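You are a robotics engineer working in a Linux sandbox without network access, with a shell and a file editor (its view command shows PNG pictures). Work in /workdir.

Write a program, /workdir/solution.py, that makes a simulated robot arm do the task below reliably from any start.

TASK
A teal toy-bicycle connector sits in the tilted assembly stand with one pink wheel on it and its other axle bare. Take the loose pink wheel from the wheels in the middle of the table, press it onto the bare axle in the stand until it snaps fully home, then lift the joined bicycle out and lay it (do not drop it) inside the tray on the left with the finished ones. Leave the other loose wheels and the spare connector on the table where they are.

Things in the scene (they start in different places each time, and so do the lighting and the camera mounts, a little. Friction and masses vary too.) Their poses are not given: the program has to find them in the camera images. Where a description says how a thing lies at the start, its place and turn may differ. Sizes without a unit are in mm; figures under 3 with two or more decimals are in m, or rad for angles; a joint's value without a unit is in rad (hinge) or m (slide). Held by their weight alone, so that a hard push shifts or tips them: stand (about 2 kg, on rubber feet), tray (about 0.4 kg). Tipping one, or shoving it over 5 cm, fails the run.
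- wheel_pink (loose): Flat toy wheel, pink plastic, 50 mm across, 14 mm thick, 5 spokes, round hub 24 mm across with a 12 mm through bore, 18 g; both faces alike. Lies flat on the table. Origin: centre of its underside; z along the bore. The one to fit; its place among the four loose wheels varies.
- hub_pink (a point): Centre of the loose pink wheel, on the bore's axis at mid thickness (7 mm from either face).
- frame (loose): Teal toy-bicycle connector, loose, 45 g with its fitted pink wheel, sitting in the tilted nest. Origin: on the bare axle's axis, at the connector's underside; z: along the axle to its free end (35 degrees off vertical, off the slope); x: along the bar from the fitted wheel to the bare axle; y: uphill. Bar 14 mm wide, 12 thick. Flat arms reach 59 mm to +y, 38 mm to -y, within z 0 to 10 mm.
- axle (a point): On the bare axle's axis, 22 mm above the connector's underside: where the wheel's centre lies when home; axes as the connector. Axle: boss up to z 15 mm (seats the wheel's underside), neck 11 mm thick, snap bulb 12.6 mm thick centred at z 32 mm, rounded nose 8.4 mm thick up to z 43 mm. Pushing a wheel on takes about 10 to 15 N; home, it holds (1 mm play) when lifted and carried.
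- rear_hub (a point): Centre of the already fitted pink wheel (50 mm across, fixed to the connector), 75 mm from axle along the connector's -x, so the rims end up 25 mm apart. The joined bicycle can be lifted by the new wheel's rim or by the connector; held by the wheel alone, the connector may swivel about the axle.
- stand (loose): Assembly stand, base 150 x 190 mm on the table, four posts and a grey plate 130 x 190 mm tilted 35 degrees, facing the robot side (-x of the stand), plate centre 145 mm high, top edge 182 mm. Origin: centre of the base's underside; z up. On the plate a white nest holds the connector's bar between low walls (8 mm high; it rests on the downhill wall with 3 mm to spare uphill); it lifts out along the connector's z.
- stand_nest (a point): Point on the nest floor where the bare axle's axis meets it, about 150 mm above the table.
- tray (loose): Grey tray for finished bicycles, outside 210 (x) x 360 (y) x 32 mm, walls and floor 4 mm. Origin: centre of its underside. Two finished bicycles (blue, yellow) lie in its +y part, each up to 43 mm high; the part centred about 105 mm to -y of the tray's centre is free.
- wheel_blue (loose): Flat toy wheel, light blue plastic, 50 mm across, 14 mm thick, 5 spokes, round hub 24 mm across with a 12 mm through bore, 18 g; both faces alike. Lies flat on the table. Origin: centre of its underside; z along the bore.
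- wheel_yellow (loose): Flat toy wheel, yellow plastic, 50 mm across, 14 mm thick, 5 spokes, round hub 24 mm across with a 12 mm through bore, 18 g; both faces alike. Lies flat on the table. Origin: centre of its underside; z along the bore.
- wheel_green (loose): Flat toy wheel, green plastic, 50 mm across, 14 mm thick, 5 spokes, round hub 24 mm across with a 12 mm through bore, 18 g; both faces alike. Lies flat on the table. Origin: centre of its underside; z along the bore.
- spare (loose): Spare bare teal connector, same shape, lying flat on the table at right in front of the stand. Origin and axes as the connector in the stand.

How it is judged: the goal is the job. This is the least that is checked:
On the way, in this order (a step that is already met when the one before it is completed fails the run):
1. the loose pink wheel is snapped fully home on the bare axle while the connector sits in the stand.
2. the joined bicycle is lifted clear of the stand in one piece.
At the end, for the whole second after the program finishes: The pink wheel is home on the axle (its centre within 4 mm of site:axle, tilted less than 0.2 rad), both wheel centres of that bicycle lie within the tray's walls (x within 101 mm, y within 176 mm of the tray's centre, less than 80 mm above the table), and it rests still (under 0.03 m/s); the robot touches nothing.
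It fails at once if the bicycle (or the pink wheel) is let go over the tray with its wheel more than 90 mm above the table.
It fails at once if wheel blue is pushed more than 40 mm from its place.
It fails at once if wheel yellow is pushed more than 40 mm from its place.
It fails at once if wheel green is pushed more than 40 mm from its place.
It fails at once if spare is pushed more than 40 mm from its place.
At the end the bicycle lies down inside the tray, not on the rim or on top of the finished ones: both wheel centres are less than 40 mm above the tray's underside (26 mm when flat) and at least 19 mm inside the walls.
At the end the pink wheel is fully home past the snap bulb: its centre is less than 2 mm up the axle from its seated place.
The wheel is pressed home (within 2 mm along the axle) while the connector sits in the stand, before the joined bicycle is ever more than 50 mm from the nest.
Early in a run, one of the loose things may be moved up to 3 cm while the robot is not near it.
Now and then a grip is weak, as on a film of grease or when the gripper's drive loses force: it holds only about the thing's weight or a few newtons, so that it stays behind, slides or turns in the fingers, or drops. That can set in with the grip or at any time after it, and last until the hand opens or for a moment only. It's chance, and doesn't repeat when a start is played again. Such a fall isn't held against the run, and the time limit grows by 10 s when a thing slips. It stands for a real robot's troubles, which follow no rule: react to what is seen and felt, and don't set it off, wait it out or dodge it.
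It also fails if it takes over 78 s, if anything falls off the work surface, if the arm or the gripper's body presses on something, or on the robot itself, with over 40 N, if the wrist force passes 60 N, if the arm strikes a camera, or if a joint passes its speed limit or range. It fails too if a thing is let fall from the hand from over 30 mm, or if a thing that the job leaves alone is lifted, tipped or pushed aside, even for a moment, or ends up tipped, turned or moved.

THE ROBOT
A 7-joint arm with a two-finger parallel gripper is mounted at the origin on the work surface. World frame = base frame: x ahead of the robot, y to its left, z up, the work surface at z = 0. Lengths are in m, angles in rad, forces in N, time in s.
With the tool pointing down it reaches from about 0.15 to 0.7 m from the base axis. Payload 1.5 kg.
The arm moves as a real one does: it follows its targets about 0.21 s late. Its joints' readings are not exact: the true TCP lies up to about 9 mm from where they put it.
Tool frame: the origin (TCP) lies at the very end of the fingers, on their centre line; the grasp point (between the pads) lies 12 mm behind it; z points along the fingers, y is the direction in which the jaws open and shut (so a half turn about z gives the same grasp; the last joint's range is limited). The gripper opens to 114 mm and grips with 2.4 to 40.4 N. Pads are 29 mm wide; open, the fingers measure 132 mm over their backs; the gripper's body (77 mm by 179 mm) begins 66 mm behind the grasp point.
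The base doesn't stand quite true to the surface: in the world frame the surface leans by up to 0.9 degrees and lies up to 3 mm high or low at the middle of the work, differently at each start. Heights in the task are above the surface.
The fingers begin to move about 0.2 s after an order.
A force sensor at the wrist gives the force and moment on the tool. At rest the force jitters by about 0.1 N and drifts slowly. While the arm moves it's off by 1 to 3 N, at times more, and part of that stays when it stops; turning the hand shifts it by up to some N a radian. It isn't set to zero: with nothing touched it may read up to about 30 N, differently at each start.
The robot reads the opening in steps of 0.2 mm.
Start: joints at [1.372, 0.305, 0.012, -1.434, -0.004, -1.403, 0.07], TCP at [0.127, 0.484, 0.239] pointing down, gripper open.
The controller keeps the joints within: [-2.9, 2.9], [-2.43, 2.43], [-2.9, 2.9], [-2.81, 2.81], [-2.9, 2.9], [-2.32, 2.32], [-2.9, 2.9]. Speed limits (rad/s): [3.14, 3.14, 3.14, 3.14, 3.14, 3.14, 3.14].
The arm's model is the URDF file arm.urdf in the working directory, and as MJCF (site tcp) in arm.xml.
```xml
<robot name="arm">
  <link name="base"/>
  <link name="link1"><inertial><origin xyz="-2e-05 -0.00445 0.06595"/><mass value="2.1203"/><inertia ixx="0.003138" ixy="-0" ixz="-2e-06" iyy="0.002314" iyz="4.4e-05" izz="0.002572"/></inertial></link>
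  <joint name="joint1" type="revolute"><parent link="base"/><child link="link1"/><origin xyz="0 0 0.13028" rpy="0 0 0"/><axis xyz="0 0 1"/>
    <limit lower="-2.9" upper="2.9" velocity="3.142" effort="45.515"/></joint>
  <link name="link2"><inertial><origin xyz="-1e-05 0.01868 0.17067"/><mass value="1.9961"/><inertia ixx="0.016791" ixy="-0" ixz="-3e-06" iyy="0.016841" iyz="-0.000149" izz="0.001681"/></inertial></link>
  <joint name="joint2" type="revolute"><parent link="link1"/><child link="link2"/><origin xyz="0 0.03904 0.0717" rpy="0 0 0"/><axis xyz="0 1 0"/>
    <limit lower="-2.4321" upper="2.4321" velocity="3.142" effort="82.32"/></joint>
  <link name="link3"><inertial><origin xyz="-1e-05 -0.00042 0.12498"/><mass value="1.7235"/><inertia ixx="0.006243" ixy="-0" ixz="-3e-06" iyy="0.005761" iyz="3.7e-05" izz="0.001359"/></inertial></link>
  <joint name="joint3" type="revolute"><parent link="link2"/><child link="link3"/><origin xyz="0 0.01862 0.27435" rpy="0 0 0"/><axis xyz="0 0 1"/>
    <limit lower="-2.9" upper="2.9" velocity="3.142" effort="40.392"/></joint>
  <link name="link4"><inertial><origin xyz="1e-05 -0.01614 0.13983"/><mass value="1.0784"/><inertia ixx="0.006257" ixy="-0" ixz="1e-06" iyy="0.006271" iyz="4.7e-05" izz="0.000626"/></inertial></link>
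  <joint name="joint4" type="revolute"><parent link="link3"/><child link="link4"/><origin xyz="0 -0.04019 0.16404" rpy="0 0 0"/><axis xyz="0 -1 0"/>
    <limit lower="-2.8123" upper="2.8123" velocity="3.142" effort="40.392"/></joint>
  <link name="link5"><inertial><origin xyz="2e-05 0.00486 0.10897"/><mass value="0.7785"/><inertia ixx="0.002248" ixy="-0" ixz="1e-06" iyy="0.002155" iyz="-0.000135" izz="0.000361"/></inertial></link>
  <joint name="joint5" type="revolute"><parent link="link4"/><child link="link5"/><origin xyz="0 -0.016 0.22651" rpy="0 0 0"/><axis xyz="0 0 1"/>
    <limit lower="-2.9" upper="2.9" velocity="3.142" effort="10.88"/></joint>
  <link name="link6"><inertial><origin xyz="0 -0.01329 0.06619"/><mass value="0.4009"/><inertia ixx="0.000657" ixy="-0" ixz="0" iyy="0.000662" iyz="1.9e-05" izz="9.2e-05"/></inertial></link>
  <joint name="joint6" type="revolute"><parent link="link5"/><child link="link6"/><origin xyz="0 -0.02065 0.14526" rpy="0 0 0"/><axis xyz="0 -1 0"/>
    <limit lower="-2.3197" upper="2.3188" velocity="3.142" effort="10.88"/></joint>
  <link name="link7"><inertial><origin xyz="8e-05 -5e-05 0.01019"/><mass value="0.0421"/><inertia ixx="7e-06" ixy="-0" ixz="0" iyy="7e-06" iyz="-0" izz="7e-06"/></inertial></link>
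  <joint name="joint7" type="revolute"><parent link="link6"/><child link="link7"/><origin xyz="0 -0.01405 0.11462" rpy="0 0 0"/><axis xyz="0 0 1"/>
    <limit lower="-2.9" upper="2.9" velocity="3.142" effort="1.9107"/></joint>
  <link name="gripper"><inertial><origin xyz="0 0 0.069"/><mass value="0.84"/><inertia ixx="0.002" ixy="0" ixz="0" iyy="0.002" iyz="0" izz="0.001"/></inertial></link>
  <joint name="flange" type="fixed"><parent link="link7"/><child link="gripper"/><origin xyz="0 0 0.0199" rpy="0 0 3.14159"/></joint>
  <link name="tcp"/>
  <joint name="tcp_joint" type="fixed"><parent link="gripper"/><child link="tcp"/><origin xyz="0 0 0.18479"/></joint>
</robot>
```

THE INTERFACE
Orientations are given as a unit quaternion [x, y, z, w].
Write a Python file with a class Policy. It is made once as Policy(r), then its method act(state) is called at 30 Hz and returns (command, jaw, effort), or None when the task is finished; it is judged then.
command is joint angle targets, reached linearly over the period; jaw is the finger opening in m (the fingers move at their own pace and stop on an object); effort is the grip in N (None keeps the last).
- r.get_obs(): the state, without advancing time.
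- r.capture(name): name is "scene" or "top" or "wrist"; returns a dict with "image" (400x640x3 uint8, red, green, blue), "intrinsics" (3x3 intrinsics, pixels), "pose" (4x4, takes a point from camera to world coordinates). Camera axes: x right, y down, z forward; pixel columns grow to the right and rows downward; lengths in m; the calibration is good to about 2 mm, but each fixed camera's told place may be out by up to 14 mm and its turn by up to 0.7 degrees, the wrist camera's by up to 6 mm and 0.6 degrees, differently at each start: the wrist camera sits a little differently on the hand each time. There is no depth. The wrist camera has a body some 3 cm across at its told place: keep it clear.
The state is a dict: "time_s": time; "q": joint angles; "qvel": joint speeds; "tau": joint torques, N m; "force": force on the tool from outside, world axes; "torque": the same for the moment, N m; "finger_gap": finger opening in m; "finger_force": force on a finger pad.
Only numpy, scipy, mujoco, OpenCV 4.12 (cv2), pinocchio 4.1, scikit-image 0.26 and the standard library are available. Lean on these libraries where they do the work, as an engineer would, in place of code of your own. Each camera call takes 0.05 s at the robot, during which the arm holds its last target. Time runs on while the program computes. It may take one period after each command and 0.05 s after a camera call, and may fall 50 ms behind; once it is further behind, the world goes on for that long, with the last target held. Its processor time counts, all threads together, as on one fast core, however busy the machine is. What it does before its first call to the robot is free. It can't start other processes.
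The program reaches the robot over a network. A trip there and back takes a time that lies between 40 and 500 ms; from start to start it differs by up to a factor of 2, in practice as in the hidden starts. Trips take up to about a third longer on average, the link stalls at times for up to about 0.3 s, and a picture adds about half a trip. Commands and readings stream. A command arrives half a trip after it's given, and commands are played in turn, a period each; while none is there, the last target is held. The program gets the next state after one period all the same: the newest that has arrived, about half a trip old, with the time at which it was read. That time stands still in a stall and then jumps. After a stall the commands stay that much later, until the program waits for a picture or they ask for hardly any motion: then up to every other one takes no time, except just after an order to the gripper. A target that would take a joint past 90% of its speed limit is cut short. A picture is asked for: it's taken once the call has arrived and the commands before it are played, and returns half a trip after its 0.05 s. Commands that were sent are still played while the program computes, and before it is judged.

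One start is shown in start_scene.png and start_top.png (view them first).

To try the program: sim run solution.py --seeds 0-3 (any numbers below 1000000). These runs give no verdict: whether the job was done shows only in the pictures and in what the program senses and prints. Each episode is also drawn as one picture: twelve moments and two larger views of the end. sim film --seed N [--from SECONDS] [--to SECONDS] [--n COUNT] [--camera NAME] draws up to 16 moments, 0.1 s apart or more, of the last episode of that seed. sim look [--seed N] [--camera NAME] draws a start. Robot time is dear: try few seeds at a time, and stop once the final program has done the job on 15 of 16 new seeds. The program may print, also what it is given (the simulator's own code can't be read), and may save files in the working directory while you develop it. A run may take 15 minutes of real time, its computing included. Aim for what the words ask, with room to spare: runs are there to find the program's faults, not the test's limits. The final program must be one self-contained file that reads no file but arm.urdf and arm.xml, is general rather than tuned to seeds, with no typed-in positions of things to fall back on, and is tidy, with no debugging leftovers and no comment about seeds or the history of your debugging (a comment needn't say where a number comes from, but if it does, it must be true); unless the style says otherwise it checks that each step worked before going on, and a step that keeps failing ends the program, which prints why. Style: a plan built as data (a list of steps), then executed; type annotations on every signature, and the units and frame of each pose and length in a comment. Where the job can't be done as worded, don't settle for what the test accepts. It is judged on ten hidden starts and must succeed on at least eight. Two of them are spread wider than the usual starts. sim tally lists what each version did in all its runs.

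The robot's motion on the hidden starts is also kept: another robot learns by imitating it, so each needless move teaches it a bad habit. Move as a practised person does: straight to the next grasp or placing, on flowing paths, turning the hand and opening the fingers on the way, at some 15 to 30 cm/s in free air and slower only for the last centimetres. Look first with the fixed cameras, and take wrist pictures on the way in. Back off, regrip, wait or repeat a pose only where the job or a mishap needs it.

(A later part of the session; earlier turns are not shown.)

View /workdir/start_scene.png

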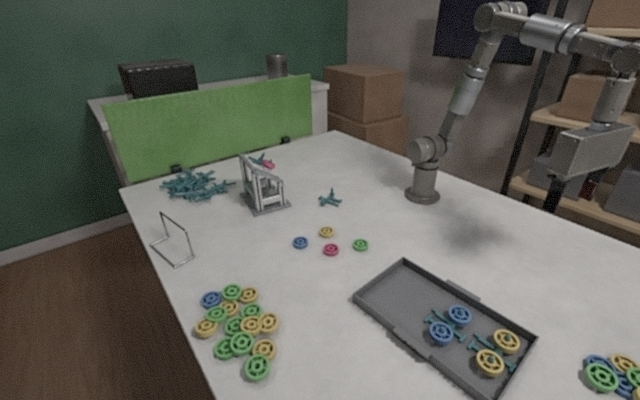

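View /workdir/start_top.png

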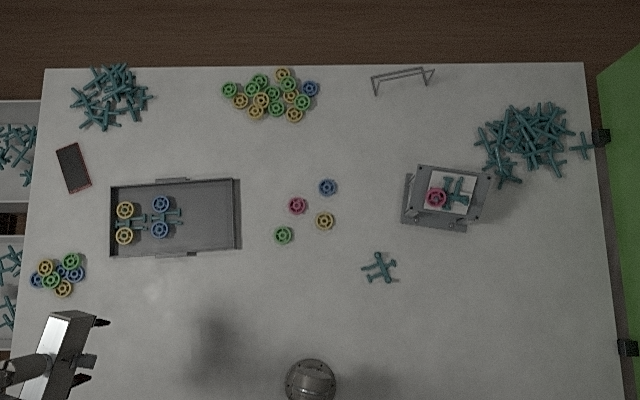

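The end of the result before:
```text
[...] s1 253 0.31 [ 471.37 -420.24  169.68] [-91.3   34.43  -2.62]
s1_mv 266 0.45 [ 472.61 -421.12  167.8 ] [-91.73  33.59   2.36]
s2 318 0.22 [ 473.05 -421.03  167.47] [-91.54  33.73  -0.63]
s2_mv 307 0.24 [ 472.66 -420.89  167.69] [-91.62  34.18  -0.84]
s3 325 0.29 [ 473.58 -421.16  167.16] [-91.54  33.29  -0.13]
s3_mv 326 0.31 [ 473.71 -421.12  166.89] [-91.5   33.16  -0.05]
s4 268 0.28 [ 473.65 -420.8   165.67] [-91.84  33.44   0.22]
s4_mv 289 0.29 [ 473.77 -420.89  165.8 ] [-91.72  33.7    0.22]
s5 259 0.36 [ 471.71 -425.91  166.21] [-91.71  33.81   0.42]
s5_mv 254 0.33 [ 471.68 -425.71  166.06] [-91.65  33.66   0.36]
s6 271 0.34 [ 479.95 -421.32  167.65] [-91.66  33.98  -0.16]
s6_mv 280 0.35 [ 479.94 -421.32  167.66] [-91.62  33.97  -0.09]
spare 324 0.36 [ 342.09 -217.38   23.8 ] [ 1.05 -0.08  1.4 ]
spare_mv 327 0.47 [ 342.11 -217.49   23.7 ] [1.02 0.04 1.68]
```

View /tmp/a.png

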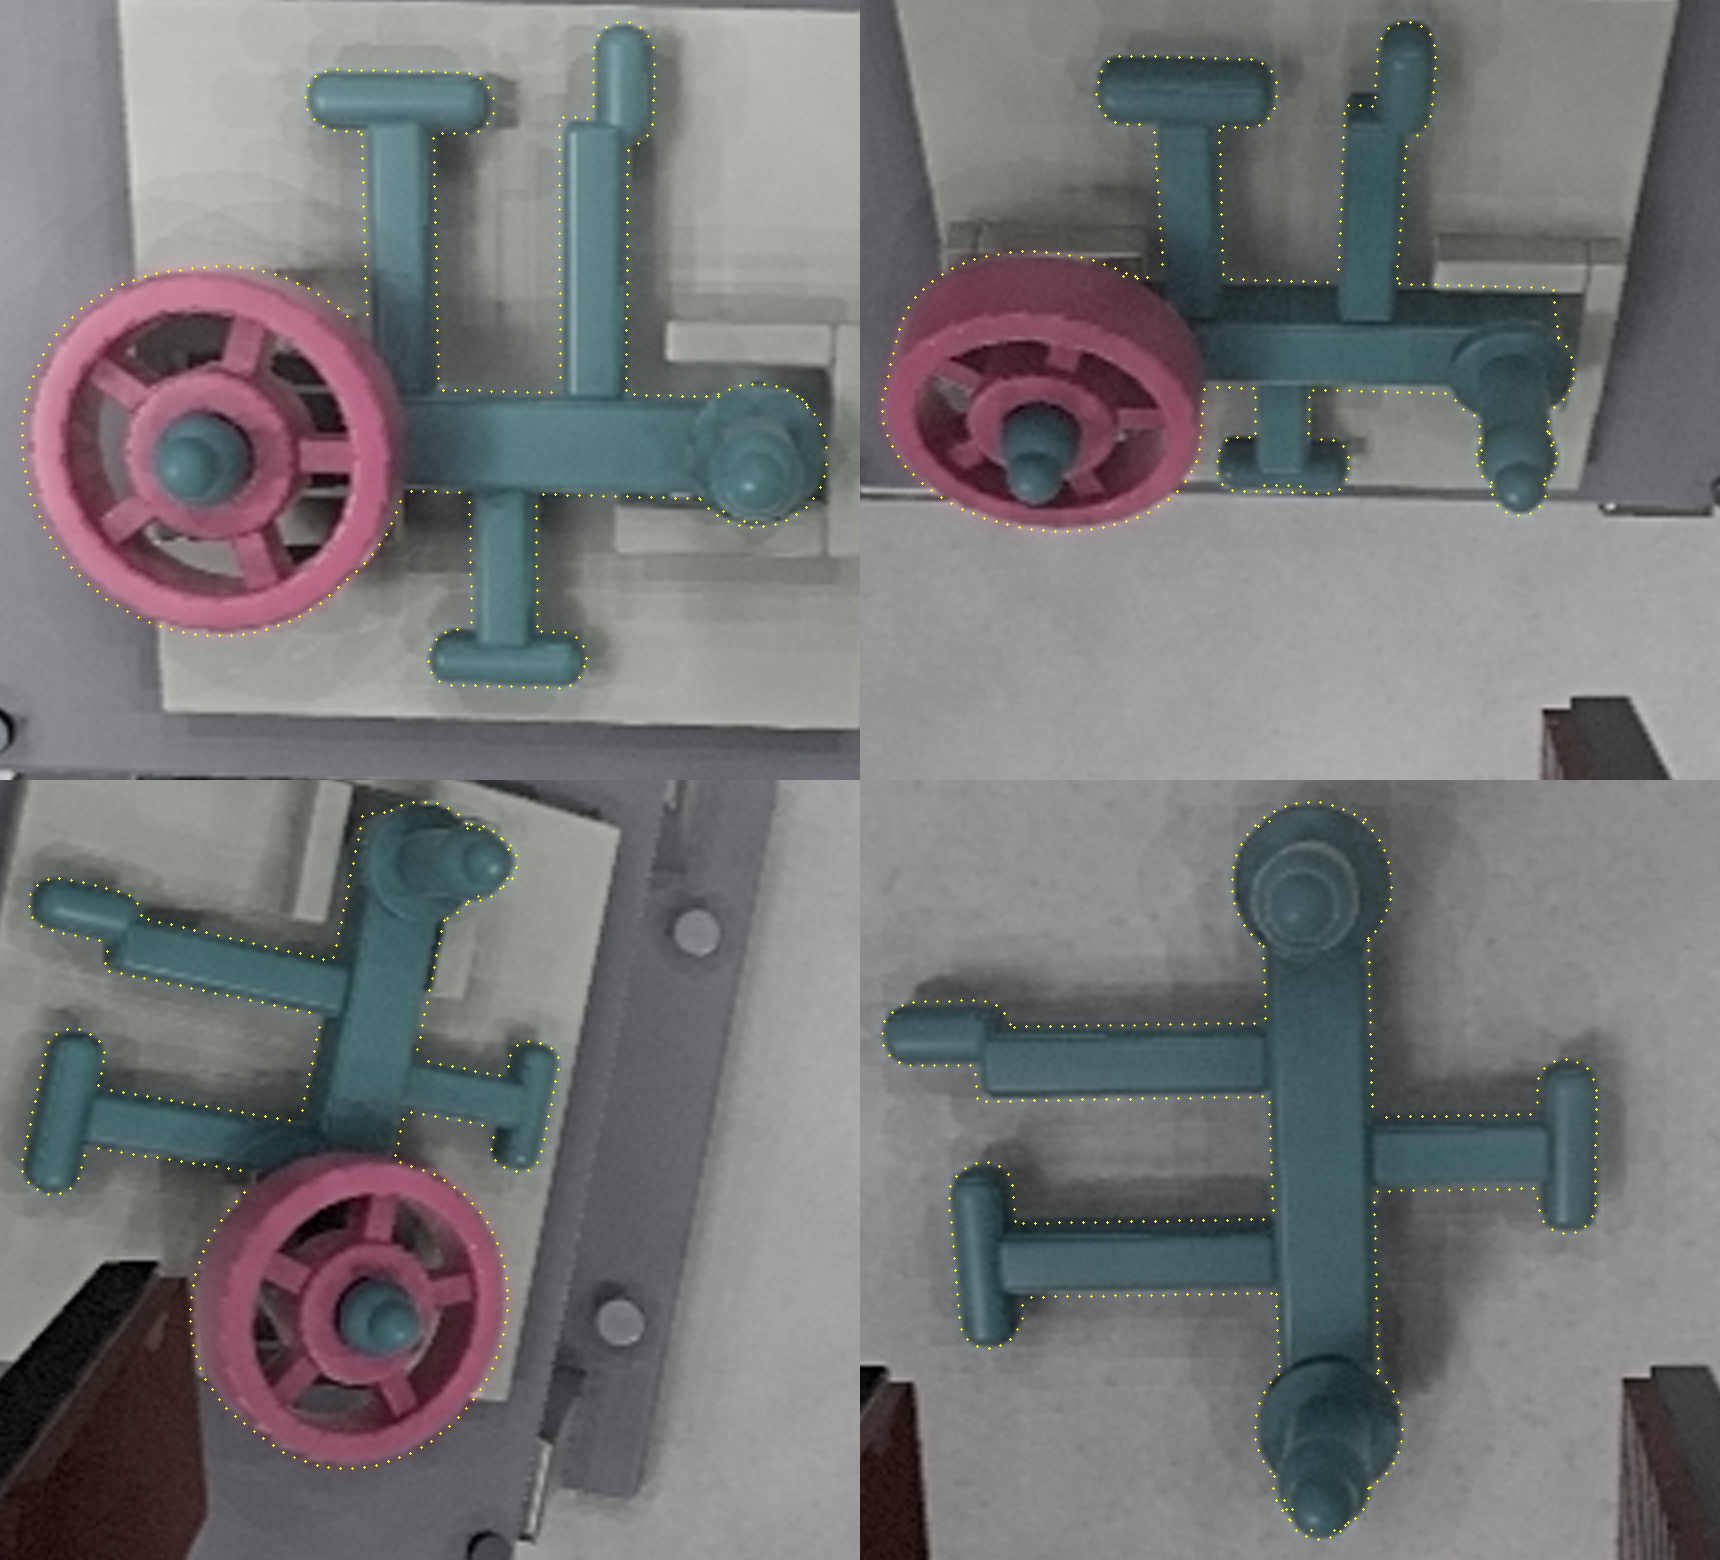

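```bash
cd /workdir; sed -i 's|d=200\*(f\[...,0\]-f\[...,1\])/(f\[...,0\]+f\[...,1\]+20)|d=f[...,0]-f[...,1]|' dev/vis.py; sed -i "s/'dz1','wr')/'dz1','bias')/" dev/ba.py; python dev/ba.py;  python -c "
import pickle,cv2,numpy as np
L,P=pickle.load(open('data/survey1.pkl','rb'))
D={p['tag']:p for p in P}
def z(t,x,y):
    a=D[t]['image'][y-62:y+62,x-62:x+62];f=a.astype(float)
    g=lambda m:cv2.cvtColor(m.clip(0,255).astype('uint8'),cv2.COLOR_GRAY2BGR)
    return cv2.resize(np.hstack([a[...,::-1],g((f[...,0]-f[...,1])*2+40),g(f@[.3,.59,.11]*1.5)]),None,fx=5,fy=5,interpolation=cv2.INTER_NEAREST)
cv2.imwrite('/tmp/a.png',np.vstack([z('w3',340,168),z('s3',188,210)]))
print(D['w3']['image'][168,280:305].T)
"
```

View /tmp/a.png

```text
{'bw': 6.38, 'br': 10.05, 'hx': -23.95, 'hw': 4.13, 'hy': 45.76, 'hz0': 6.2, 'hz1': 9.99, 'cx': -19.96, 'cy0': 46.94, 'cy1': 55.14, 'cr': 3.72, 'cz': 5.95, 'tx': -51.84, 'ty': 48.22, 'tl': 8.97, 'tr': 3.6, 'dx': -37.48, 'dy': -33.82, 'dl': 7.97, 'dr': 3.5, 'wr': 24.6, 'dz1': 10.0, 'bz': 13.29, 'be': 7.17, 'bias': 0.09, 'tz': 1.23}
s1 248 0.2 [ 474.54 -420.99  165.  ] [-91.49  32.95   1.69]
s1_mv 261 0.17 [ 474.13 -420.74  165.44] [-91.45  33.37   0.82]
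s2 311 0.23 [ 473.91 -420.84  166.38] [-91.29  33.53  -0.59]
s2_mv 298 0.21 [ 474.23 -420.92  165.53] [-91.5   33.48   0.35]
s3 323 0.23 [ 474.36 -420.98  165.78] [-91.35  33.44  -0.01]
s3_mv 319 0.22 [ 474.33 -420.87  165.7 ] [-91.37  33.41  -0.04]
s4 225 0.22 [ 474.29 -420.71  165.46] [-91.82  33.96   0.83]
s4_mv 245 0.23 [ 474.25 -420.84  165.6 ] [-91.72  34.02   0.72]
s5 218 0.23 [ 472.03 -425.87  165.97] [-91.38  33.98   0.22]
s5_mv 224 0.22 [ 472.03 -425.54  165.95] [-91.49  33.98   0.44]
s6 263 0.23 [ 480.79 -421.32  165.3 ] [-91.56  33.7    0.29]
s6_mv 263 0.21 [ 480.86 -421.28  165.08] [-91.58  33.69   0.51]
spare 303 0.31 [ 341.86 -217.22   23.05] [ 1.15 -0.07  1.48]
spare_mv 314 0.34 [ 341.82 -217.37   23.4 ] [1.12 0.13 1.11]
[[110 111 112 110 114 117 122 121 126 138 138 140 141 141 142 139 133 124
  115 125 125 124 125 124 125]
 [105 106 107 102 103  99  94  82  78  83  80  81  81  80  82  79  75  66
   59  70  70  69  70  68  69]
 [106 108 109 105 107 106 104  96  95 103 101 102 103 102 103 100  95  86
   78  88  89  87  89  88  89]]
```

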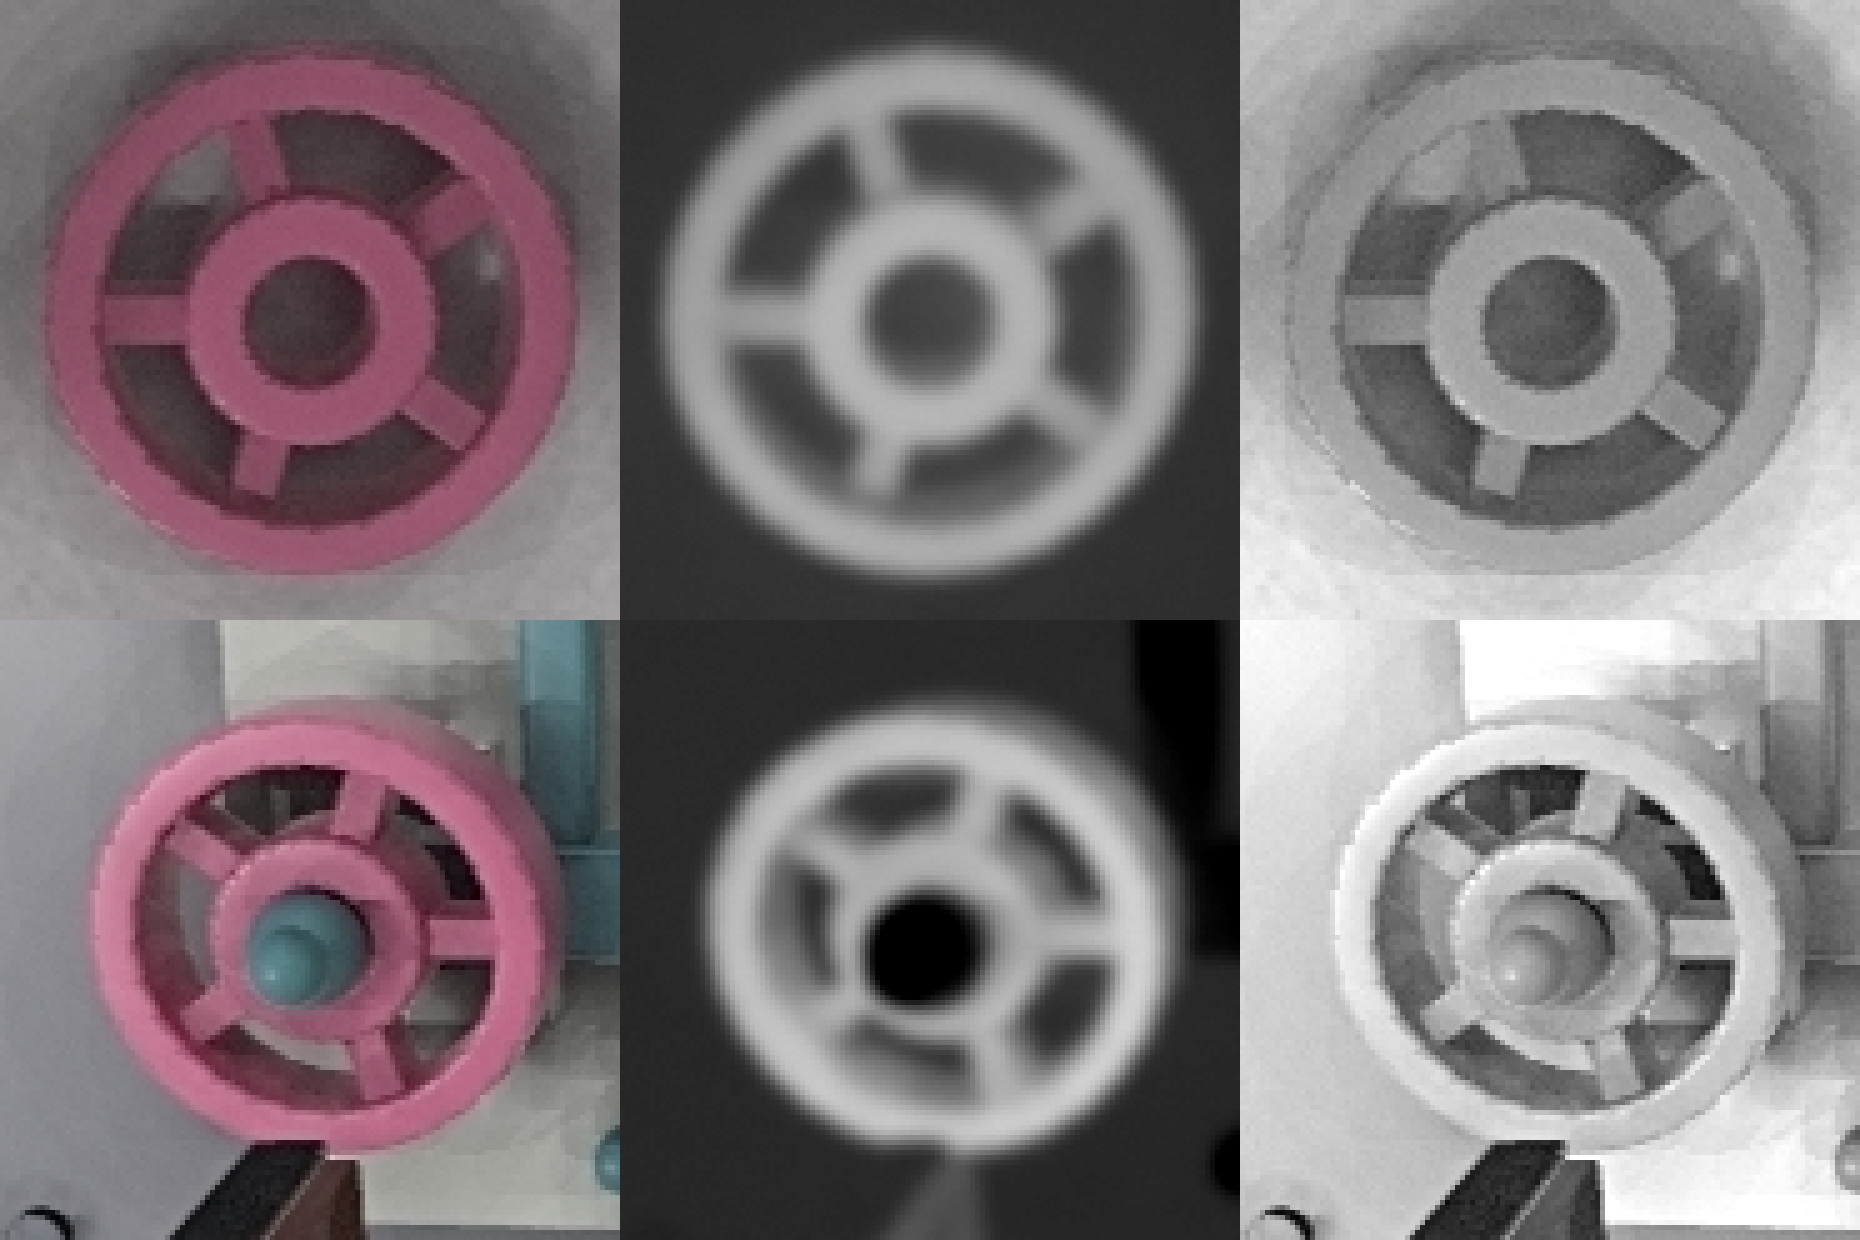

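```bash
cd /workdir; mkdir -p src; cat > src/a_head.py <<'E'
"""Fit the loose pink wheel to the bicycle in the stand and lay the bicycle in the tray.

The job is the list PLAN at the end of this file; Policy executes it step by step.

Units are m, rad, N and s unless a comment says otherwise.  A pose is a 4x4 matrix that takes
points from a thing's own frame to the frame named beside it.  Frames:
  world      the robot's base, as the joint readings have it
  tool       origin at the fingertips, z along the fingers, y along the jaws' travel
  wheel      origin at the wheel's centre, z along the bore, out of the upper face
  connector  origin on the underside below the bare axle, z along that axle, x along the bar
  tray       origin at the centre of the underside, y along the long side
"""
from __future__ import annotations

from collections import Counter
from dataclasses import dataclass, field, replace
from functools import cached_property
from itertools import product
from typing import Any, Callable, Generator, Iterable, Sequence

import cv2
import mujoco
import numpy as np
from scipy.interpolate import BSpline
from scipy.ndimage import gaussian_filter1d
from scipy.spatial.transform import Rotation

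cv2.setNumThreads(1)

Array = np.ndarray
Motion = Generator[None, None, Any]  # yields once per control period

MM = 1e-3
PERIOD = 1 / 30                      # s

# The things (m).
WHEEL_RADIUS = 25 * MM
WHEEL_HALF = 7 * MM                  # half the wheel's thickness
WHEELBASE = 75 * MM                  # along the connector's -x
SEAT_Z = 22 * MM                     # connector frame: centre of a wheel that is home
NOSE_Z = 43 * MM                     # connector frame: end of the axle
NEST_HEIGHT = 150 * MM               # connector's origin above the table, when in the stand
STAND_TILT = np.radians(35)
TRAY_HALF = np.array([105, 180]) * MM    # tray frame: half the outside size
TRAY_HEIGHT = 32 * MM
TRAY_WALL = 4 * MM                   # thickness of walls and floor
TRAY_FREE = np.array([0, -100, 0]) * MM  # tray frame: middle of the free floor


# ---------------------------------------------------------------------------------- geometry

def pose_of(position: Sequence[float] = (0, 0, 0), rotation: Array | None = None) -> Array:
    """Pose from a position (m) and a rotation matrix, both in the parent frame."""
    pose = np.eye(4)
    pose[:3, 3] = position
    if rotation is not None:
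        pose[:3, :3] = rotation
    return pose


def shift(x: float = 0.0, y: float = 0.0, z: float = 0.0) -> Array:
    """Pure translation (m): on a pose's left in the parent frame, on its right in its own."""
    return pose_of((x, y, z))


def turn(axes: str, *angles: float) -> Array:
    """Pure rotation by Euler angles (rad), as a pose."""
    return pose_of(rotation=Rotation.from_euler(axes, np.squeeze(angles)).as_matrix())


def apply(pose: Array, points: Array) -> Array:
    """Points (m) taken from the pose's own frame to its parent frame."""
    return points @ pose[:3, :3].T + pose[:3, 3]


def heading(vector: Array) -> float:
    """Direction (rad) of a vector about its frame's z axis."""
    return float(np.arctan2(vector[1], vector[0]))


def distance(a: Array, b: Array) -> float:
    """Distance (m) between the origins of two poses in the same frame."""
    return float(np.linalg.norm(a[:3, 3] - b[:3, 3]))


FLIP = turn("X", np.pi)              # between a z that points up and the tool's, which points down


def hand_down(position: Sequence[float], yaw: float) -> Array:
    """Tool pose (world) at a position (m), pointing down, its x axis heading along yaw (rad)."""
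    return pose_of(position) @ turn("Z", yaw) @ FLIP


def nested(yaw: float) -> Array:
    """Orientation (world) of the connector in a stand that is turned by yaw (rad)."""
    return turn("ZX", yaw - np.pi / 2, STAND_TILT)


E
cat > src/b_shapes.py <<'E'
# ------------------------------------------------------------------------------------ shapes

@dataclass(frozen=True)
class Shape:
    """What a camera sees of a thing, in the thing's own frame (m)."""
    solids: list[tuple[str, Array]]  # convex parts, each a colour and its vertices
    marks: Array = field(default_factory=lambda: np.zeros((0, 3, 3)))
    # marks: sharp edges, each a point, the edge's direction and the way to its darker side

    def __add__(self, other: Shape) -> Shape:
        return Shape(self.solids + other.solids, np.vstack([self.marks, other.marks]))


def circle(count: int) -> Array:
    """Unit vectors evenly spread round the z axis."""
    angles = np.arange(count) * 2 * np.pi / count
    return np.c_[np.cos(angles), np.sin(angles), np.zeros(count)]


def block(x: Sequence[float], y: Sequence[float], z: Sequence[float]) -> Array:
    """Corners (m) of a box from its ranges (mm)."""
    return np.array(list(product(x, y, z)), float) * MM


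def disc(x: float, radius: float, z: Sequence[float]) -> Array:
    """Vertices (m) of an upright cylinder on the x axis, from its sizes (mm)."""
    return np.vstack([radius * circle(40) + (x, 0, level) for level in z]) * MM


def rounded(core: Array, radius: float) -> Array:
    """Vertices (m) of a core (m) grown all round by a radius (mm)."""
    ball = np.vstack([np.cos(up) * circle(12) + (0, 0, np.sin(up))
                      for up in np.radians([-75, -45, -20, 0, 20, 45, 75])])
    return (np.unique(core, axis=0)[:, None] + radius * MM * ball).reshape(-1, 3)


def wheel_shape(x: float = 0.0, z: float = 0.0, bore: bool = True) -> Shape:
    """A pink wheel centred at (x, 0, z) (mm): its outline and the rings on its upper face."""
    rings = [(19.7, -1, 60), (11.8, 1, 36)] + [(6.0, -1, 24)] * bore  # radius (mm), dark side, count
    marks = [[(radius * out + (x, 0, z + 7)) * MM, np.cross((0, 0, 1), out), side * out]
             for radius, side, count in rings for out in circle(count)]
    return Shape([("pink", disc(x, 24.6, (z - 7, z + 7)))], np.array(marks))


def connector_shape() -> Shape:
    """The bare connector; the arms' sizes (mm) are as measured in wrist pictures."""
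    parts = [block((-82, 7), (-6.5, 6.5), (0, 12)),
             block((-28.1, -19.9), (0, 45.8), (4, 10)),
             block((-56, -47.8), (0, 48), (4, 10)),
             block((-41.6, -33.4), (-34, 0), (4, 10)),
             rounded(block([-20], (47, 55.1), (4.7, 7)), 3.7),
             rounded(block((-60.8, -42.9), [48.2], (4.7, 7)), 3.6),
             rounded(block((-45.5, -29.5), [-33.8], (4.7, 7)), 3.5)]
    for x in (0, -75):
        parts += [disc(x, 10, (13, 15)), disc(x, 5.5, (15, 32)),
                  rounded(block([x], [0], [32]), 6.3), rounded(block([x], [0], (32, 38.8)), 4.2)]
    return Shape([("teal", part) for part in parts])


def fingertip_shape(gap: float) -> Shape:
    """The outline of the dark fingertips (tool frame) at an opening (m)."""
    edges = [((-10, 0, 0), (10, 0, 0), (0, 1, 0)),            # from, to (mm), way into the finger
             ((14.5, 3.8, 0), (14.5, 7.2, 0), (-1, 0, 0)),
             ((14.5, 8.2, -3), (14.5, 8.2, -18), (-1, -1, 0)),
             ((-13.2, 0, -3), (-13.2, 0, -18), (1, 1, 0))]
    marks = np.array([[point * MM + (0, gap / 2, 0), np.subtract(end, start), inward]
                      for start, end, inward in edges for point in np.linspace(start, end, 10)])
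    return Shape([], np.vstack([marks, marks * (1, -1, 1)]))


def finger_blocks(gap: float) -> list[Array]:
    """Corners (tool frame, m) of boxes round the two fingers at an opening (m)."""
    half = gap / 2 / MM
    finger = block((-16, 16), (half - 1, half + 10), (-70, 1))
    return [finger, finger * (1, -1, 1)]


WHEEL = wheel_shape()
HALF_BICYCLE = connector_shape() + wheel_shape(-75, 22, bore=False)
BICYCLE = HALF_BICYCLE + wheel_shape(0, 22, bore=False)
# Connector frame (m): points on the teal bar and arms, and points just clear of them.
ON_ARMS = np.array([(-24, 15, 8), (-24, 28, 8), (-24, 40, 8), (-20, 52, 8), (-52, 30, 8),
                    (-52, 40, 8), (-58, 48, 8), (-46, 48, 8), (-37.5, -15, 8), (-37.5, -25, 8),
                    (-43, -34, 8), (-32, -34, 8), (-42, 0, 12), (-32, 0, 12)]) * MM
OFF_ARMS = np.array([(-38, 18, 8), (-38, 30, 8), (-10, 32, 8), (-8, 45, 8), (-66, 36, 8),
                     (-24, -22, 8), (-51, -22, 8), (-37.5, -46, 8), (-45, 60, 8)]) * MM


E
cat > src/c_vision.py <<'E'
# ------------------------------------------------------------------------------------ vision

@dataclass(frozen=True)
class Picture:
    image: Array                     # RGB
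    intrinsics: Array                # pixels
    pose: Array                      # camera in the world
    tool: Array | None = None        # tool in the world, for a wrist picture

    @cached_property
    def maps(self) -> dict[str, Array]:
        """Per-pixel strength of each colour, and of darkness, in grey levels."""
        rgb = self.image.astype(np.float32)
        pink = rgb[..., 0] - rgb[..., 1]
        return {"pink": pink, "teal": -pink, "dark": -cv2.cvtColor(rgb, cv2.COLOR_RGB2GRAY)}

    @cached_property
    def hsv(self) -> Array:
        return cv2.cvtColor(cv2.GaussianBlur(self.image, (0, 0), 1.0), cv2.COLOR_RGB2HSV)

    def project(self, points: Array) -> Array:
        """Pixels of world points (m)."""
        seen = (points - self.pose[:3, 3]) @ self.pose[:3, :3]
        return seen[..., :2] / seen[..., 2:] * self.intrinsics[0, 0] + self.intrinsics[:2, 2]

    def at_height(self, pixel: Array, height: float) -> Array:
        """World point (m) seen at a pixel, given its world z (m)."""
        ray = self.pose[:3, :3] @ np.linalg.solve(self.intrinsics, [*pixel, 1.0])
        return self.pose[:3, 3] + ray * (height - self.pose[2, 3]) / ray[2]

    def sample(self, name: str, pixels: Array) -> Array:
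        """Values of a map at an (n, m, 2) array of pixels."""
        return cv2.remap(self.maps[name], pixels.astype(np.float32), None, cv2.INTER_LINEAR,
                         borderMode=cv2.BORDER_REPLICATE)

    def cover(self, bodies: Iterable[Array]) -> Array:
        """Mask of the pixels covered by convex bodies, given by their vertices (world, m)."""
        mask = np.zeros(self.image.shape[:2], np.uint8)
        for body in bodies:
            hull = cv2.convexHull(np.round(8 * self.project(body)).astype(np.int32))
            cv2.fillConvexPoly(mask, hull, 1, shift=3)
        return mask


@dataclass(frozen=True)
class Fit:
    pose: Array                      # world
    support: float                   # share of the expected edges that were found in place


HUES = {"pink": (157, 176), "yellow": (14, 32), "green": (45, 72), "blue": (100, 118)}  # OpenCV H


def find_wheels(picture: Picture, colour: str, height: float,
                hidden: Array | None = None) -> list[Array]:
    """Centres (world, m) of the wheel-sized patches of a colour, taken to be at world z = height."""
    low, high = HUES[colour]
    mask = cv2.inRange(picture.hsv, (low, 60, 35), (high, 255, 255))
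    if hidden is not None:
        mask[hidden > 0] = 0
    mask = cv2.morphologyEx(mask, cv2.MORPH_CLOSE, np.ones((3, 3), np.uint8))
    centres = []
    for contour in cv2.findContours(mask, cv2.RETR_EXTERNAL, cv2.CHAIN_APPROX_SIMPLE)[0]:
        pixel, radius = cv2.minEnclosingCircle(contour)
        centre = picture.at_height(np.array(pixel), height)
        depth = (centre - picture.pose[:3, 3]) @ picture.pose[:3, 2]
        size = radius * depth / picture.intrinsics[0, 0] / WHEEL_RADIUS
        filled = cv2.contourArea(cv2.convexHull(contour)) / (np.pi * radius ** 2 + 1)
        if 0.65 < size < 1.6 and filled > 0.4:
            centres.append(centre)
    return centres


def is_clear(mask: Array, pixels: Array) -> Array:
    """Which pixels lie inside the picture and outside the mask."""
    index = np.round(pixels).astype(int)
    inner = np.clip(index, 2, np.array(mask.shape[::-1]) - 3)
    return (index == inner).all(axis=1) & (mask[inner[:, 1], inner[:, 0]] == 0)


def colour_edge(picture: Picture, colour: str, pixels: Array, normals: Array, reach: float) -> Array:
    """How far (pixels) along each normal the colour ends; NaN where it does not."""
    steps = np.arange(-reach - 2, reach + 2.1, 0.5)
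    profile = picture.sample(colour, pixels[:, None] + steps[:, None] * normals[:, None])
    inside, middle, outside = profile[:, :-8], profile[:, 4:-4], profile[:, 8:]
    bend = middle - (inside + outside) / 2
    ends = (bend[:, :-1] > 0) & (bend[:, 1:] <= 0) & (outside < 0.45 * inside)[:, :-1]
    strength = np.where(ends, (inside - outside)[:, :-1], 0)
    rows, best = np.arange(len(pixels)), strength.argmax(axis=1)
    before, after = bend[rows, best], bend[rows, best + 1]
    offsets = steps[4 + best] + 0.5 * before / np.maximum(before - after, 1e-6)
    return np.where(strength[rows, best] > 8, offsets, np.nan)


def shade_edge(picture: Picture, pixels: Array, normals: Array, reach: float) -> Array:
    """How far (pixels) along each normal the picture darkens most; NaN where it does not."""
    steps = np.arange(-reach - 1.5, reach + 1.6, 0.5)
    profile = picture.sample("dark", pixels[:, None] + steps[:, None] * normals[:, None])
    rise = profile[:, 4:] - profile[:, :-4]
    rows, best = np.arange(len(pixels)), rise[:, 1:-1].argmax(axis=1) + 1
    left, peak, right = (rise[rows, best + k] for k in (-1, 0, 1))
    offsets = steps[2 + best] + 0.25 * (right - left) / np.maximum(2 * peak - left - right, 1e-6)
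    return np.where((peak > 7) & (peak >= np.maximum(left, right)), offsets, np.nan)


def match_edges(picture: Picture, shape: Shape, pose: Array, reach: float,
                hidden: Array, sharp: bool) -> tuple[Array, Array, Array, Array]:
    """Points (own frame, m) on the edges of a shape at a pose (world), their normals in the
    picture, the offsets (pixels) to the edges found there, and each offset's noise (pixels)."""
    found = [(np.zeros((0, 3)), np.zeros((0, 2)), np.zeros(0), np.zeros(0))]
    covered = picture.cover(apply(pose, vertices) for _, vertices in shape.solids) | hidden
    for colour, vertices in shape.solids:
        pixels = picture.project(apply(pose, vertices))
        hull = cv2.convexHull(pixels.astype(np.float32), returnPoints=False)[:, 0]
        hull = np.r_[hull, hull[0]]
        sides = np.diff(pixels[hull], axis=0)
        lengths = np.linalg.norm(sides, axis=1)
        along = np.r_[0, np.cumsum(lengths)]
        stations = np.arange(0.5, along[-1], 3.0)
        side = np.searchsorted(along, stations) - 1
        points = np.column_stack([np.interp(stations, along, axis) for axis in vertices[hull].T])
        normals = sides[side, ::-1] * (1, -1) / lengths[side, None]
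        at = picture.project(apply(pose, points))
        free = is_clear(covered, at + 2 * normals) & is_clear(covered, at + 4 * normals) \
            & is_clear(hidden, at - 2 * normals)
        if free.any():
            offsets = colour_edge(picture, colour, at[free], normals[free], reach)
            found.append((points[free], normals[free], offsets, np.full(len(offsets), 1.5)))
    if sharp and len(shape.marks):
        points, directions, darker = shape.marks.transpose(1, 0, 2)
        at = picture.project(apply(pose, points))
        tangents = picture.project(apply(pose, points + 1e-5 * directions)) - at
        across = picture.project(apply(pose, points + 1e-5 * darker)) - at
        normals = tangents[:, ::-1] * (1, -1) / np.linalg.norm(tangents, axis=1, keepdims=True)
        normals *= np.sign((normals * across).sum(axis=1, keepdims=True))
        free = is_clear(hidden, at)
        if free.any():
            offsets = shade_edge(picture, at[free], normals[free], reach)
            found.append((points[free], normals[free], offsets, np.full(len(offsets), 0.7)))
    return tuple(np.concatenate(column) for column in zip(*found))


def fit_shape(picture: Picture, shape: Shape, guess: Array, spread: Sequence[float],
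              reaches: Sequence[float] = (8, 5, 3, 2, 2), hidden: Array | None = None) -> Fit:
    """Move a shape from a guessed pose (world) until its edges meet those in the picture.

    spread is the guess's uncertainty along (m) and about (rad) the shape's own axes, reaches are
    the search distances (pixels) of successive rounds, hidden masks what is in front of it.
    """
    if hidden is None:
        hidden = picture.cover([])
    stiffness = np.diag(1 / np.square(spread))
    pose, moved, support = guess, np.zeros(6), 0.0
    for reach in reaches:
        points, normals, offsets, noise = match_edges(picture, shape, pose, reach, hidden,
                                                      sharp=reach <= 3 or not shape.solids)
        good = np.isfinite(offsets)
        if good.sum() < 12:
            return Fit(pose, 0.0)
        points, normals, offsets, noise = points[good], normals[good], offsets[good], noise[good]
        at = picture.project(apply(pose, points))
        nudges = [np.broadcast_to(axis, points.shape) for axis in np.eye(3)] \
            + [np.cross(axis, points) for axis in np.eye(3)]
        jacobian = np.column_stack([
            ((picture.project(apply(pose, points + 1e-6 * nudge)) - at) * normals).sum(axis=1) / 1e-6
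            for nudge in nudges])
        step = np.zeros(6)
        for scale in (reach, reach / 2, reach / 4, reach / 5):
            weights = 1 / (1 + ((offsets - jacobian @ step) / scale) ** 2) / noise ** 2
            weighted = jacobian.T * weights
            step = np.linalg.solve(weighted @ jacobian + stiffness,
                                   weighted @ offsets - stiffness @ moved)
        pose = pose @ pose_of(step[:3], Rotation.from_rotvec(step[3:]).as_matrix())
        moved += step
        support = float((np.abs(offsets - jacobian @ step) < 1.0).sum() / len(good))
    return Fit(pose, support)


def best_arms(picture: Picture, poses: Array) -> tuple[Array, float]:
    """Of candidate connector poses (world), the one whose arms are most clearly teal, and that
    contrast (grey levels)."""
    def teal(points: Array) -> Array:
        world = points @ poses[:, :3, :3].transpose(0, 2, 1) + poses[:, None, :3, 3]
        return picture.sample("teal", picture.project(world)).clip(0, 25).mean(axis=1)

    contrast = teal(ON_ARMS) - teal(OFF_ARMS)
    return poses[contrast.argmax()], float(contrast.max())


def find_connector(picture: Picture, hidden: Array | None = None) -> Array | None:
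    """Rough pose (world) of the connector in the stand, found from its fitted wheel."""
    rear = np.array([-WHEELBASE, 0, SEAT_Z])
    turned = np.array([nested(yaw) @ pose_of(-rear) for yaw in np.radians(np.arange(-90, 60, 2))])
    options = [best_arms(picture, pose_of(centre) @ turned) for centre in
               find_wheels(picture, "pink", NEST_HEIGHT + SEAT_Z * np.cos(STAND_TILT), hidden)]
    pose, contrast = max(options, key=lambda option: option[1], default=(None, 0.0))
    return pose if contrast > 4 else None


def calibrate_wrist(picture: Picture, gap: float) -> Array | None:
    """The wrist camera's true pose in the tool frame, from where it sees the fingertips at an
    opening (m)."""
    shape = fingertip_shape(gap)
    points, inward = shape.marks[:, 0], shape.marks[:, 2]
    offsets = np.array(list(product(np.arange(-8, 8.1), repeat=3)))[:, None] * MM

    def darkness(side: float) -> Array:
        probes = apply(picture.tool, points + side * MM * inward + offsets)
        return picture.sample("dark", picture.project(probes))

    contrast = (darkness(0.9) - darkness(-0.9)).clip(-25, 25).mean(axis=1)
    guess = picture.tool @ pose_of(offsets[contrast.argmax(), 0])
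    fit = fit_shape(picture, shape, guess, [4 * MM] * 3 + [0.003] * 3, reaches=(3, 2, 2))
    return np.linalg.inv(fit.pose) @ picture.pose if fit.support > 0.5 else None


def find_tray(picture: Picture, around: Array, span: float, yaws: Array, cell: float,
              hidden: Array | None = None) -> tuple[Array, float]:
    """Pose (world) of the dark tray's outline within span (m) of a pose (world), trying yaws (rad)
    from that pose on a grid of cells (m); also the outline's contrast (log brightness)."""
    reach = int(np.ceil((TRAY_HALF.max() + 0.02) / cell))
    free = int(span / cell)
    axis = np.arange(-reach - free, reach + free + 1) * cell
    grid = np.stack([*np.meshgrid(axis, axis, indexing="ij"), np.full((len(axis),) * 2, TRAY_HEIGHT)], -1)
    pixels = picture.project(apply(around, grid))
    light = np.log(5 - picture.sample("dark", pixels))
    seen = is_clear(picture.cover([]) if hidden is None else hidden, pixels.reshape(-1, 2))
    seen = cv2.erode(seen.reshape(light.shape).astype(np.uint8), np.ones((3, 3), np.uint8))
    slopes = [(cv2.Sobel(light, cv2.CV_32F, *order) / 4).clip(-0.35, 0.35) * seen
              for order in ((0, 1), (1, 0))]
    rim = np.array([(np.where(np.arange(2) == k, side * TRAY_HALF, along * TRAY_HALF),
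                     side * np.eye(2)[k])
                    for k in (0, 1) for side in (-1, 1) for along in np.linspace(-0.95, 0.95, 40)])
    best, best_score = around, -np.inf
    for yaw in yaws:
        points, outward = (rim @ turn("Z", yaw)[:2, :2].T).transpose(1, 0, 2)
        cells = np.round(points / cell).astype(int).clip(-reach, reach) + reach
        score = np.zeros((2 * free + 1,) * 2, np.float32)
        for (i, j), (nx, ny) in zip(cells, outward):
            window = np.s_[i:i + 2 * free + 1, j:j + 2 * free + 1]
            score += nx * slopes[0][window] + ny * slopes[1][window]
        if score.max() > best_score:
            x, y = (np.array(np.unravel_index(score.argmax(), score.shape)) - free) * cell
            best, best_score = around @ shift(x, y) @ turn("Z", yaw), score.max()
    return best, float(best_score / len(rim))


E
cat src/a_head.py src/b_shapes.py src/c_vision.py > dev/v.py
cat > dev/t1.py <<'E'
import sys;sys.path.insert(0,'dev')
from v import *
from kin import fk
import pickle,glob,time
np.set_printoptions(precision=2,suppress=True,linewidth=200)
L,P=pickle.load(open('data/survey1.pkl','rb'));D={p['tag']:p for p in P}
X=np.linalg.inv(fk(L[0][0]['q']))@D['start']['pose']
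def pic(c,M=X):
    T=c['pose']@np.linalg.inv(X);return Picture(c['image'],c['intrinsics'],T@M,T)
def eul(T): return Rotation.from_matrix(T[:3,:3]).as_euler('ZXY',degrees=True)
S=[pickle.load(open(f,'rb')) for f in sorted(glob.glob('data/start*'))]
for c,g in [(s['wrist'],.114) for s in S]+[(D['start'],.114),(D['tray'],.114),(D['w2'],.07),(D['s2'],.07)]:
    t=time.time();p=pic(c);M=calibrate_wrist(p,g);print('cal',(M[:3,3]-X[:3,3])*1e3,eul(np.linalg.inv(X)@M),time.time()-t)
    p=pic(c,M);o=match_edges(p,fingertip_shape(g),p.tool,2,p.cover([]),True)[2];print('   ',np.nanmedian(o.reshape(8,10),1))
M=calibrate_wrist(pic(D['start']),.114)
for t in ['w1','w1_mv','w2','w2_mv','w3','w3_mv']:
    p=pic(D[t],M);c=find_wheels(p,'pink',.007)[0];f=fit_shape(p,WHEEL,pose_of(c),[.01]*3+[.015,.015,1e-4],hidden=p.cover(apply(p.tool,b) for b in finger_blocks(.07)))
    o=match_edges(p,WHEEL,f.pose,2,p.cover([]),True)[2]
    print(t,f.pose[:3,3]*1e3,eul(f.pose),f.support,np.array([np.nanmedian(a) for a in np.split(o,[-120,-60,-24])]))
for t in ['s1','s2','s2_mv','s3','s3_mv','s4','s5','s6']:
    t0=time.time();p=pic(D[t],M);g=find_connector(p);f=fit_shape(p,HALF_BICYCLE,g,[.01]*3+[.02,.02,.1],hidden=p.cover(apply(p.tool,b) for b in finger_blocks(.07)))
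    o=match_edges(p,HALF_BICYCLE,f.pose,2,p.cover([]),True)[2]
    print(t,g[:3,3]*1e3,ap if 0 else apply(f.pose,np.array([0,0,.022]))*1e3,eul(f.pose),round(f.support,2),np.array([np.nanmedian(a) for a in np.split(o,[-96,-36])]),time.time()-t0)
for s in S:
    p=Picture(**s['top']);t0=time.time();g=find_connector(p);print(g[:3,3],eul(g),{k:find_wheels(p,k,.007) for k in HUES})
    T,sc=find_tray(p,shift(.45,.4),.25,np.radians(np.arange(-30,31,3)),.005);print(T[:3,3]*1e3,eul(T),sc,time.time()-t0)
t0=time.time();T,sc=find_tray(pic(D['tray'],M),T,.06,np.radians(np.arange(-9,10,1.5)),.003);print(T[:3,3]*1e3,eul(T),sc,time.time()-t0)
E
python dev/t1.py
```

```text
cal [ 3.85 -1.25  0.66] [-0.34  0.02 -0.05] 0.08178305625915527
    [ 0.07  0.08 -0.14 -0.4  -0.02 -0.04 -0.05 -0.08]
cal [1.82 3.88 2.56] [0.16 0.02 0.03] 0.06639480590820312
    [-0.   -0.05 -0.37 -0.28  0.04 -0.01  0.04 -0.09]
cal [1.81 3.88 2.57] [0.17 0.02 0.03] 0.050089359283447266
    [ 0.02 -0.05 -0.34 -0.32  0.06 -0.01  0.03 -0.09]
cal [1.97 3.84 2.17] [0.16 0.01 0.05] 0.052948951721191406
    [-0.04 -0.   -0.37 -0.33  0.12 -0.05  0.12 -0.15]
cal [2.   3.85 2.08] [0.07 0.01 0.03] 0.05205702781677246
    [-0.22  0.   -1.   -0.28  0.06  0.13 -0.09 -0.15]
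cal [1.94 3.84 2.25] [0.1  0.01 0.02] 0.05085587501525879
    [-0.28 -0.04 -0.93 -0.4  -0.05  0.14 -0.11 -0.06]
w1 [458.99  34.62   3.18] [-0.   -0.09  0.24] 0.867816091954023 [-0.12 -0.08 -0.3  -0.48]
w1_mv [458.89  34.72   3.42] [ 0.   -0.13  0.32] 0.8695652173913043 [-0.16 -0.1  -0.3  -0.43]
w2 [458.61  35.52   3.63] [ 0.   -0.21  0.1 ] 0.9716981132075472 [-0.05 -0.14 -0.4  -0.55]
w2_mv [458.59  35.49   3.59] [ 0.   -0.24  0.09] 0.9764150943396226 [-0.03 -0.09 -0.45 -0.52]
w3 [458.75  35.44   3.55] [ 0.   -0.35  0.44] 0.8793103448275862 [-0.13 -0.23 -0.53 -0.56]
w3_mv [458.65  35.46   3.36] [ 0.   -0.28  0.41] 0.8991228070175439 [-0.12 -0.14 -0.44 -0.6 ]
s1 [ 489.96 -425.44  150.  ] [ 476.92 -424.79  164.57] [-91.76  33.82   0.43] 0.9 [-0.08 -0.06 -0.58] 0.03677010536193848
s2 [ 485.7  -426.12  150.  ] [ 477.38 -425.07  164.66] [-91.57  33.49   0.26] 0.87 [-0.08 -0.15 -0.81] 0.0363619327545166
s2_mv [ 487.39 -425.39  150.  ] [ 477.3  -425.01  164.4 ] [-91.72  33.62   0.44] 0.86 [-0.08 -0.15 -0.85] 0.0360875129699707
s3 [ 485.58 -425.75  150.  ] [ 477.37 -424.93  164.62] [-91.58  33.75   0.01] 0.84 [-0.09 -0.06 -0.55] 0.03249049186706543
s3_mv [ 488.   -425.51  150.  ] [ 477.46 -424.85  164.27] [-91.66  33.75   0.19] 0.84 [-0.03 -0.1  -0.63] 0.0360107421875
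s4 [ 488.43 -425.27  150.  ] [ 476.1  -424.79  163.64] [-91.76  34.26   0.21] 0.83 [-0.04  0.03  0.03] 0.03553915023803711
s5 [ 488.23 -425.23  150.  ] [ 476.12 -425.61  163.22] [-91.72  33.96  -0.06] 0.86 [-0.24 -0.03 -0.04] 0.03289628028869629
s6 [ 486.45 -425.77  150.  ] [ 476.97 -424.6   163.66] [-91.75  34.14  -0.09] 0.88 [ 0.01 -0.05 -0.15] 0.03946328163146973
[ 0.56 -0.31  0.15] [-120.   35.    0.] {'pink': [array([ 0.48, -0.13,  0.01]), array([ 0.63, -0.26,  0.01])], 'yellow': [array([0.27, 0.72, 0.01]), array([0.34, 0.78, 0.01]), array([0.45, 0.49, 0.01]), array([0.46, 0.88, 0.01]), array([0.52, 0.03, 0.01]), array([0.53, 0.49, 0.01])], 'green': [array([0.3 , 0.76, 0.01]), array([0.35, 0.71, 0.01]), array([0.43, 0.07, 0.01]), array([0.84, 0.02, 0.01]), array([0.89, 0.25, 0.01])], 'blue': [array([0.3 , 0.81, 0.01]), array([ 0.45, -0.03,  0.01]), array([0.46, 0.38, 0.01]), array([0.54, 0.38, 0.01]), array([0.88, 0.01, 0.01])]}
[495. 350.   0.] [-0.  0.  0.] 0.19430425763130188 0.11406207084655762
[ 0.47 -0.41  0.15] [-92.  35.   0.] {'pink': [array([0.43, 0.06, 0.01]), array([ 0.5 , -0.38,  0.01])], 'yellow': [array([0.25, 0.73, 0.01]), array([0.31, 0.79, 0.01]), array([0.43, 0.89, 0.01]), array([0.48, 0.61, 0.01]), array([0.56, 0.61, 0.01]), array([ 0.56, -0.01,  0.01])], 'green': [array([0.28, 0.77, 0.01]), array([0.33, 0.71, 0.01]), array([0.52, 0.08, 0.01]), array([0.81, 0.05, 0.01]), array([0.85, 0.27, 0.01])], 'blue': [array([0.28, 0.81, 0.01]), array([0.3 , 0.72, 0.01]), array([ 0.4 , -0.03,  0.01]), array([0.5 , 0.5 , 0.01]), array([0.57, 0.5 , 0.01]), array([0.85, 0.02, 0.01])]}
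[525. 460.   0.] [3. 0. 0.] 0.27649638056755066 0.1299293041229248
[540.14 457.79   0.  ] [3. 0. 0.] 0.13109713792800903 0.036795854568481445
```

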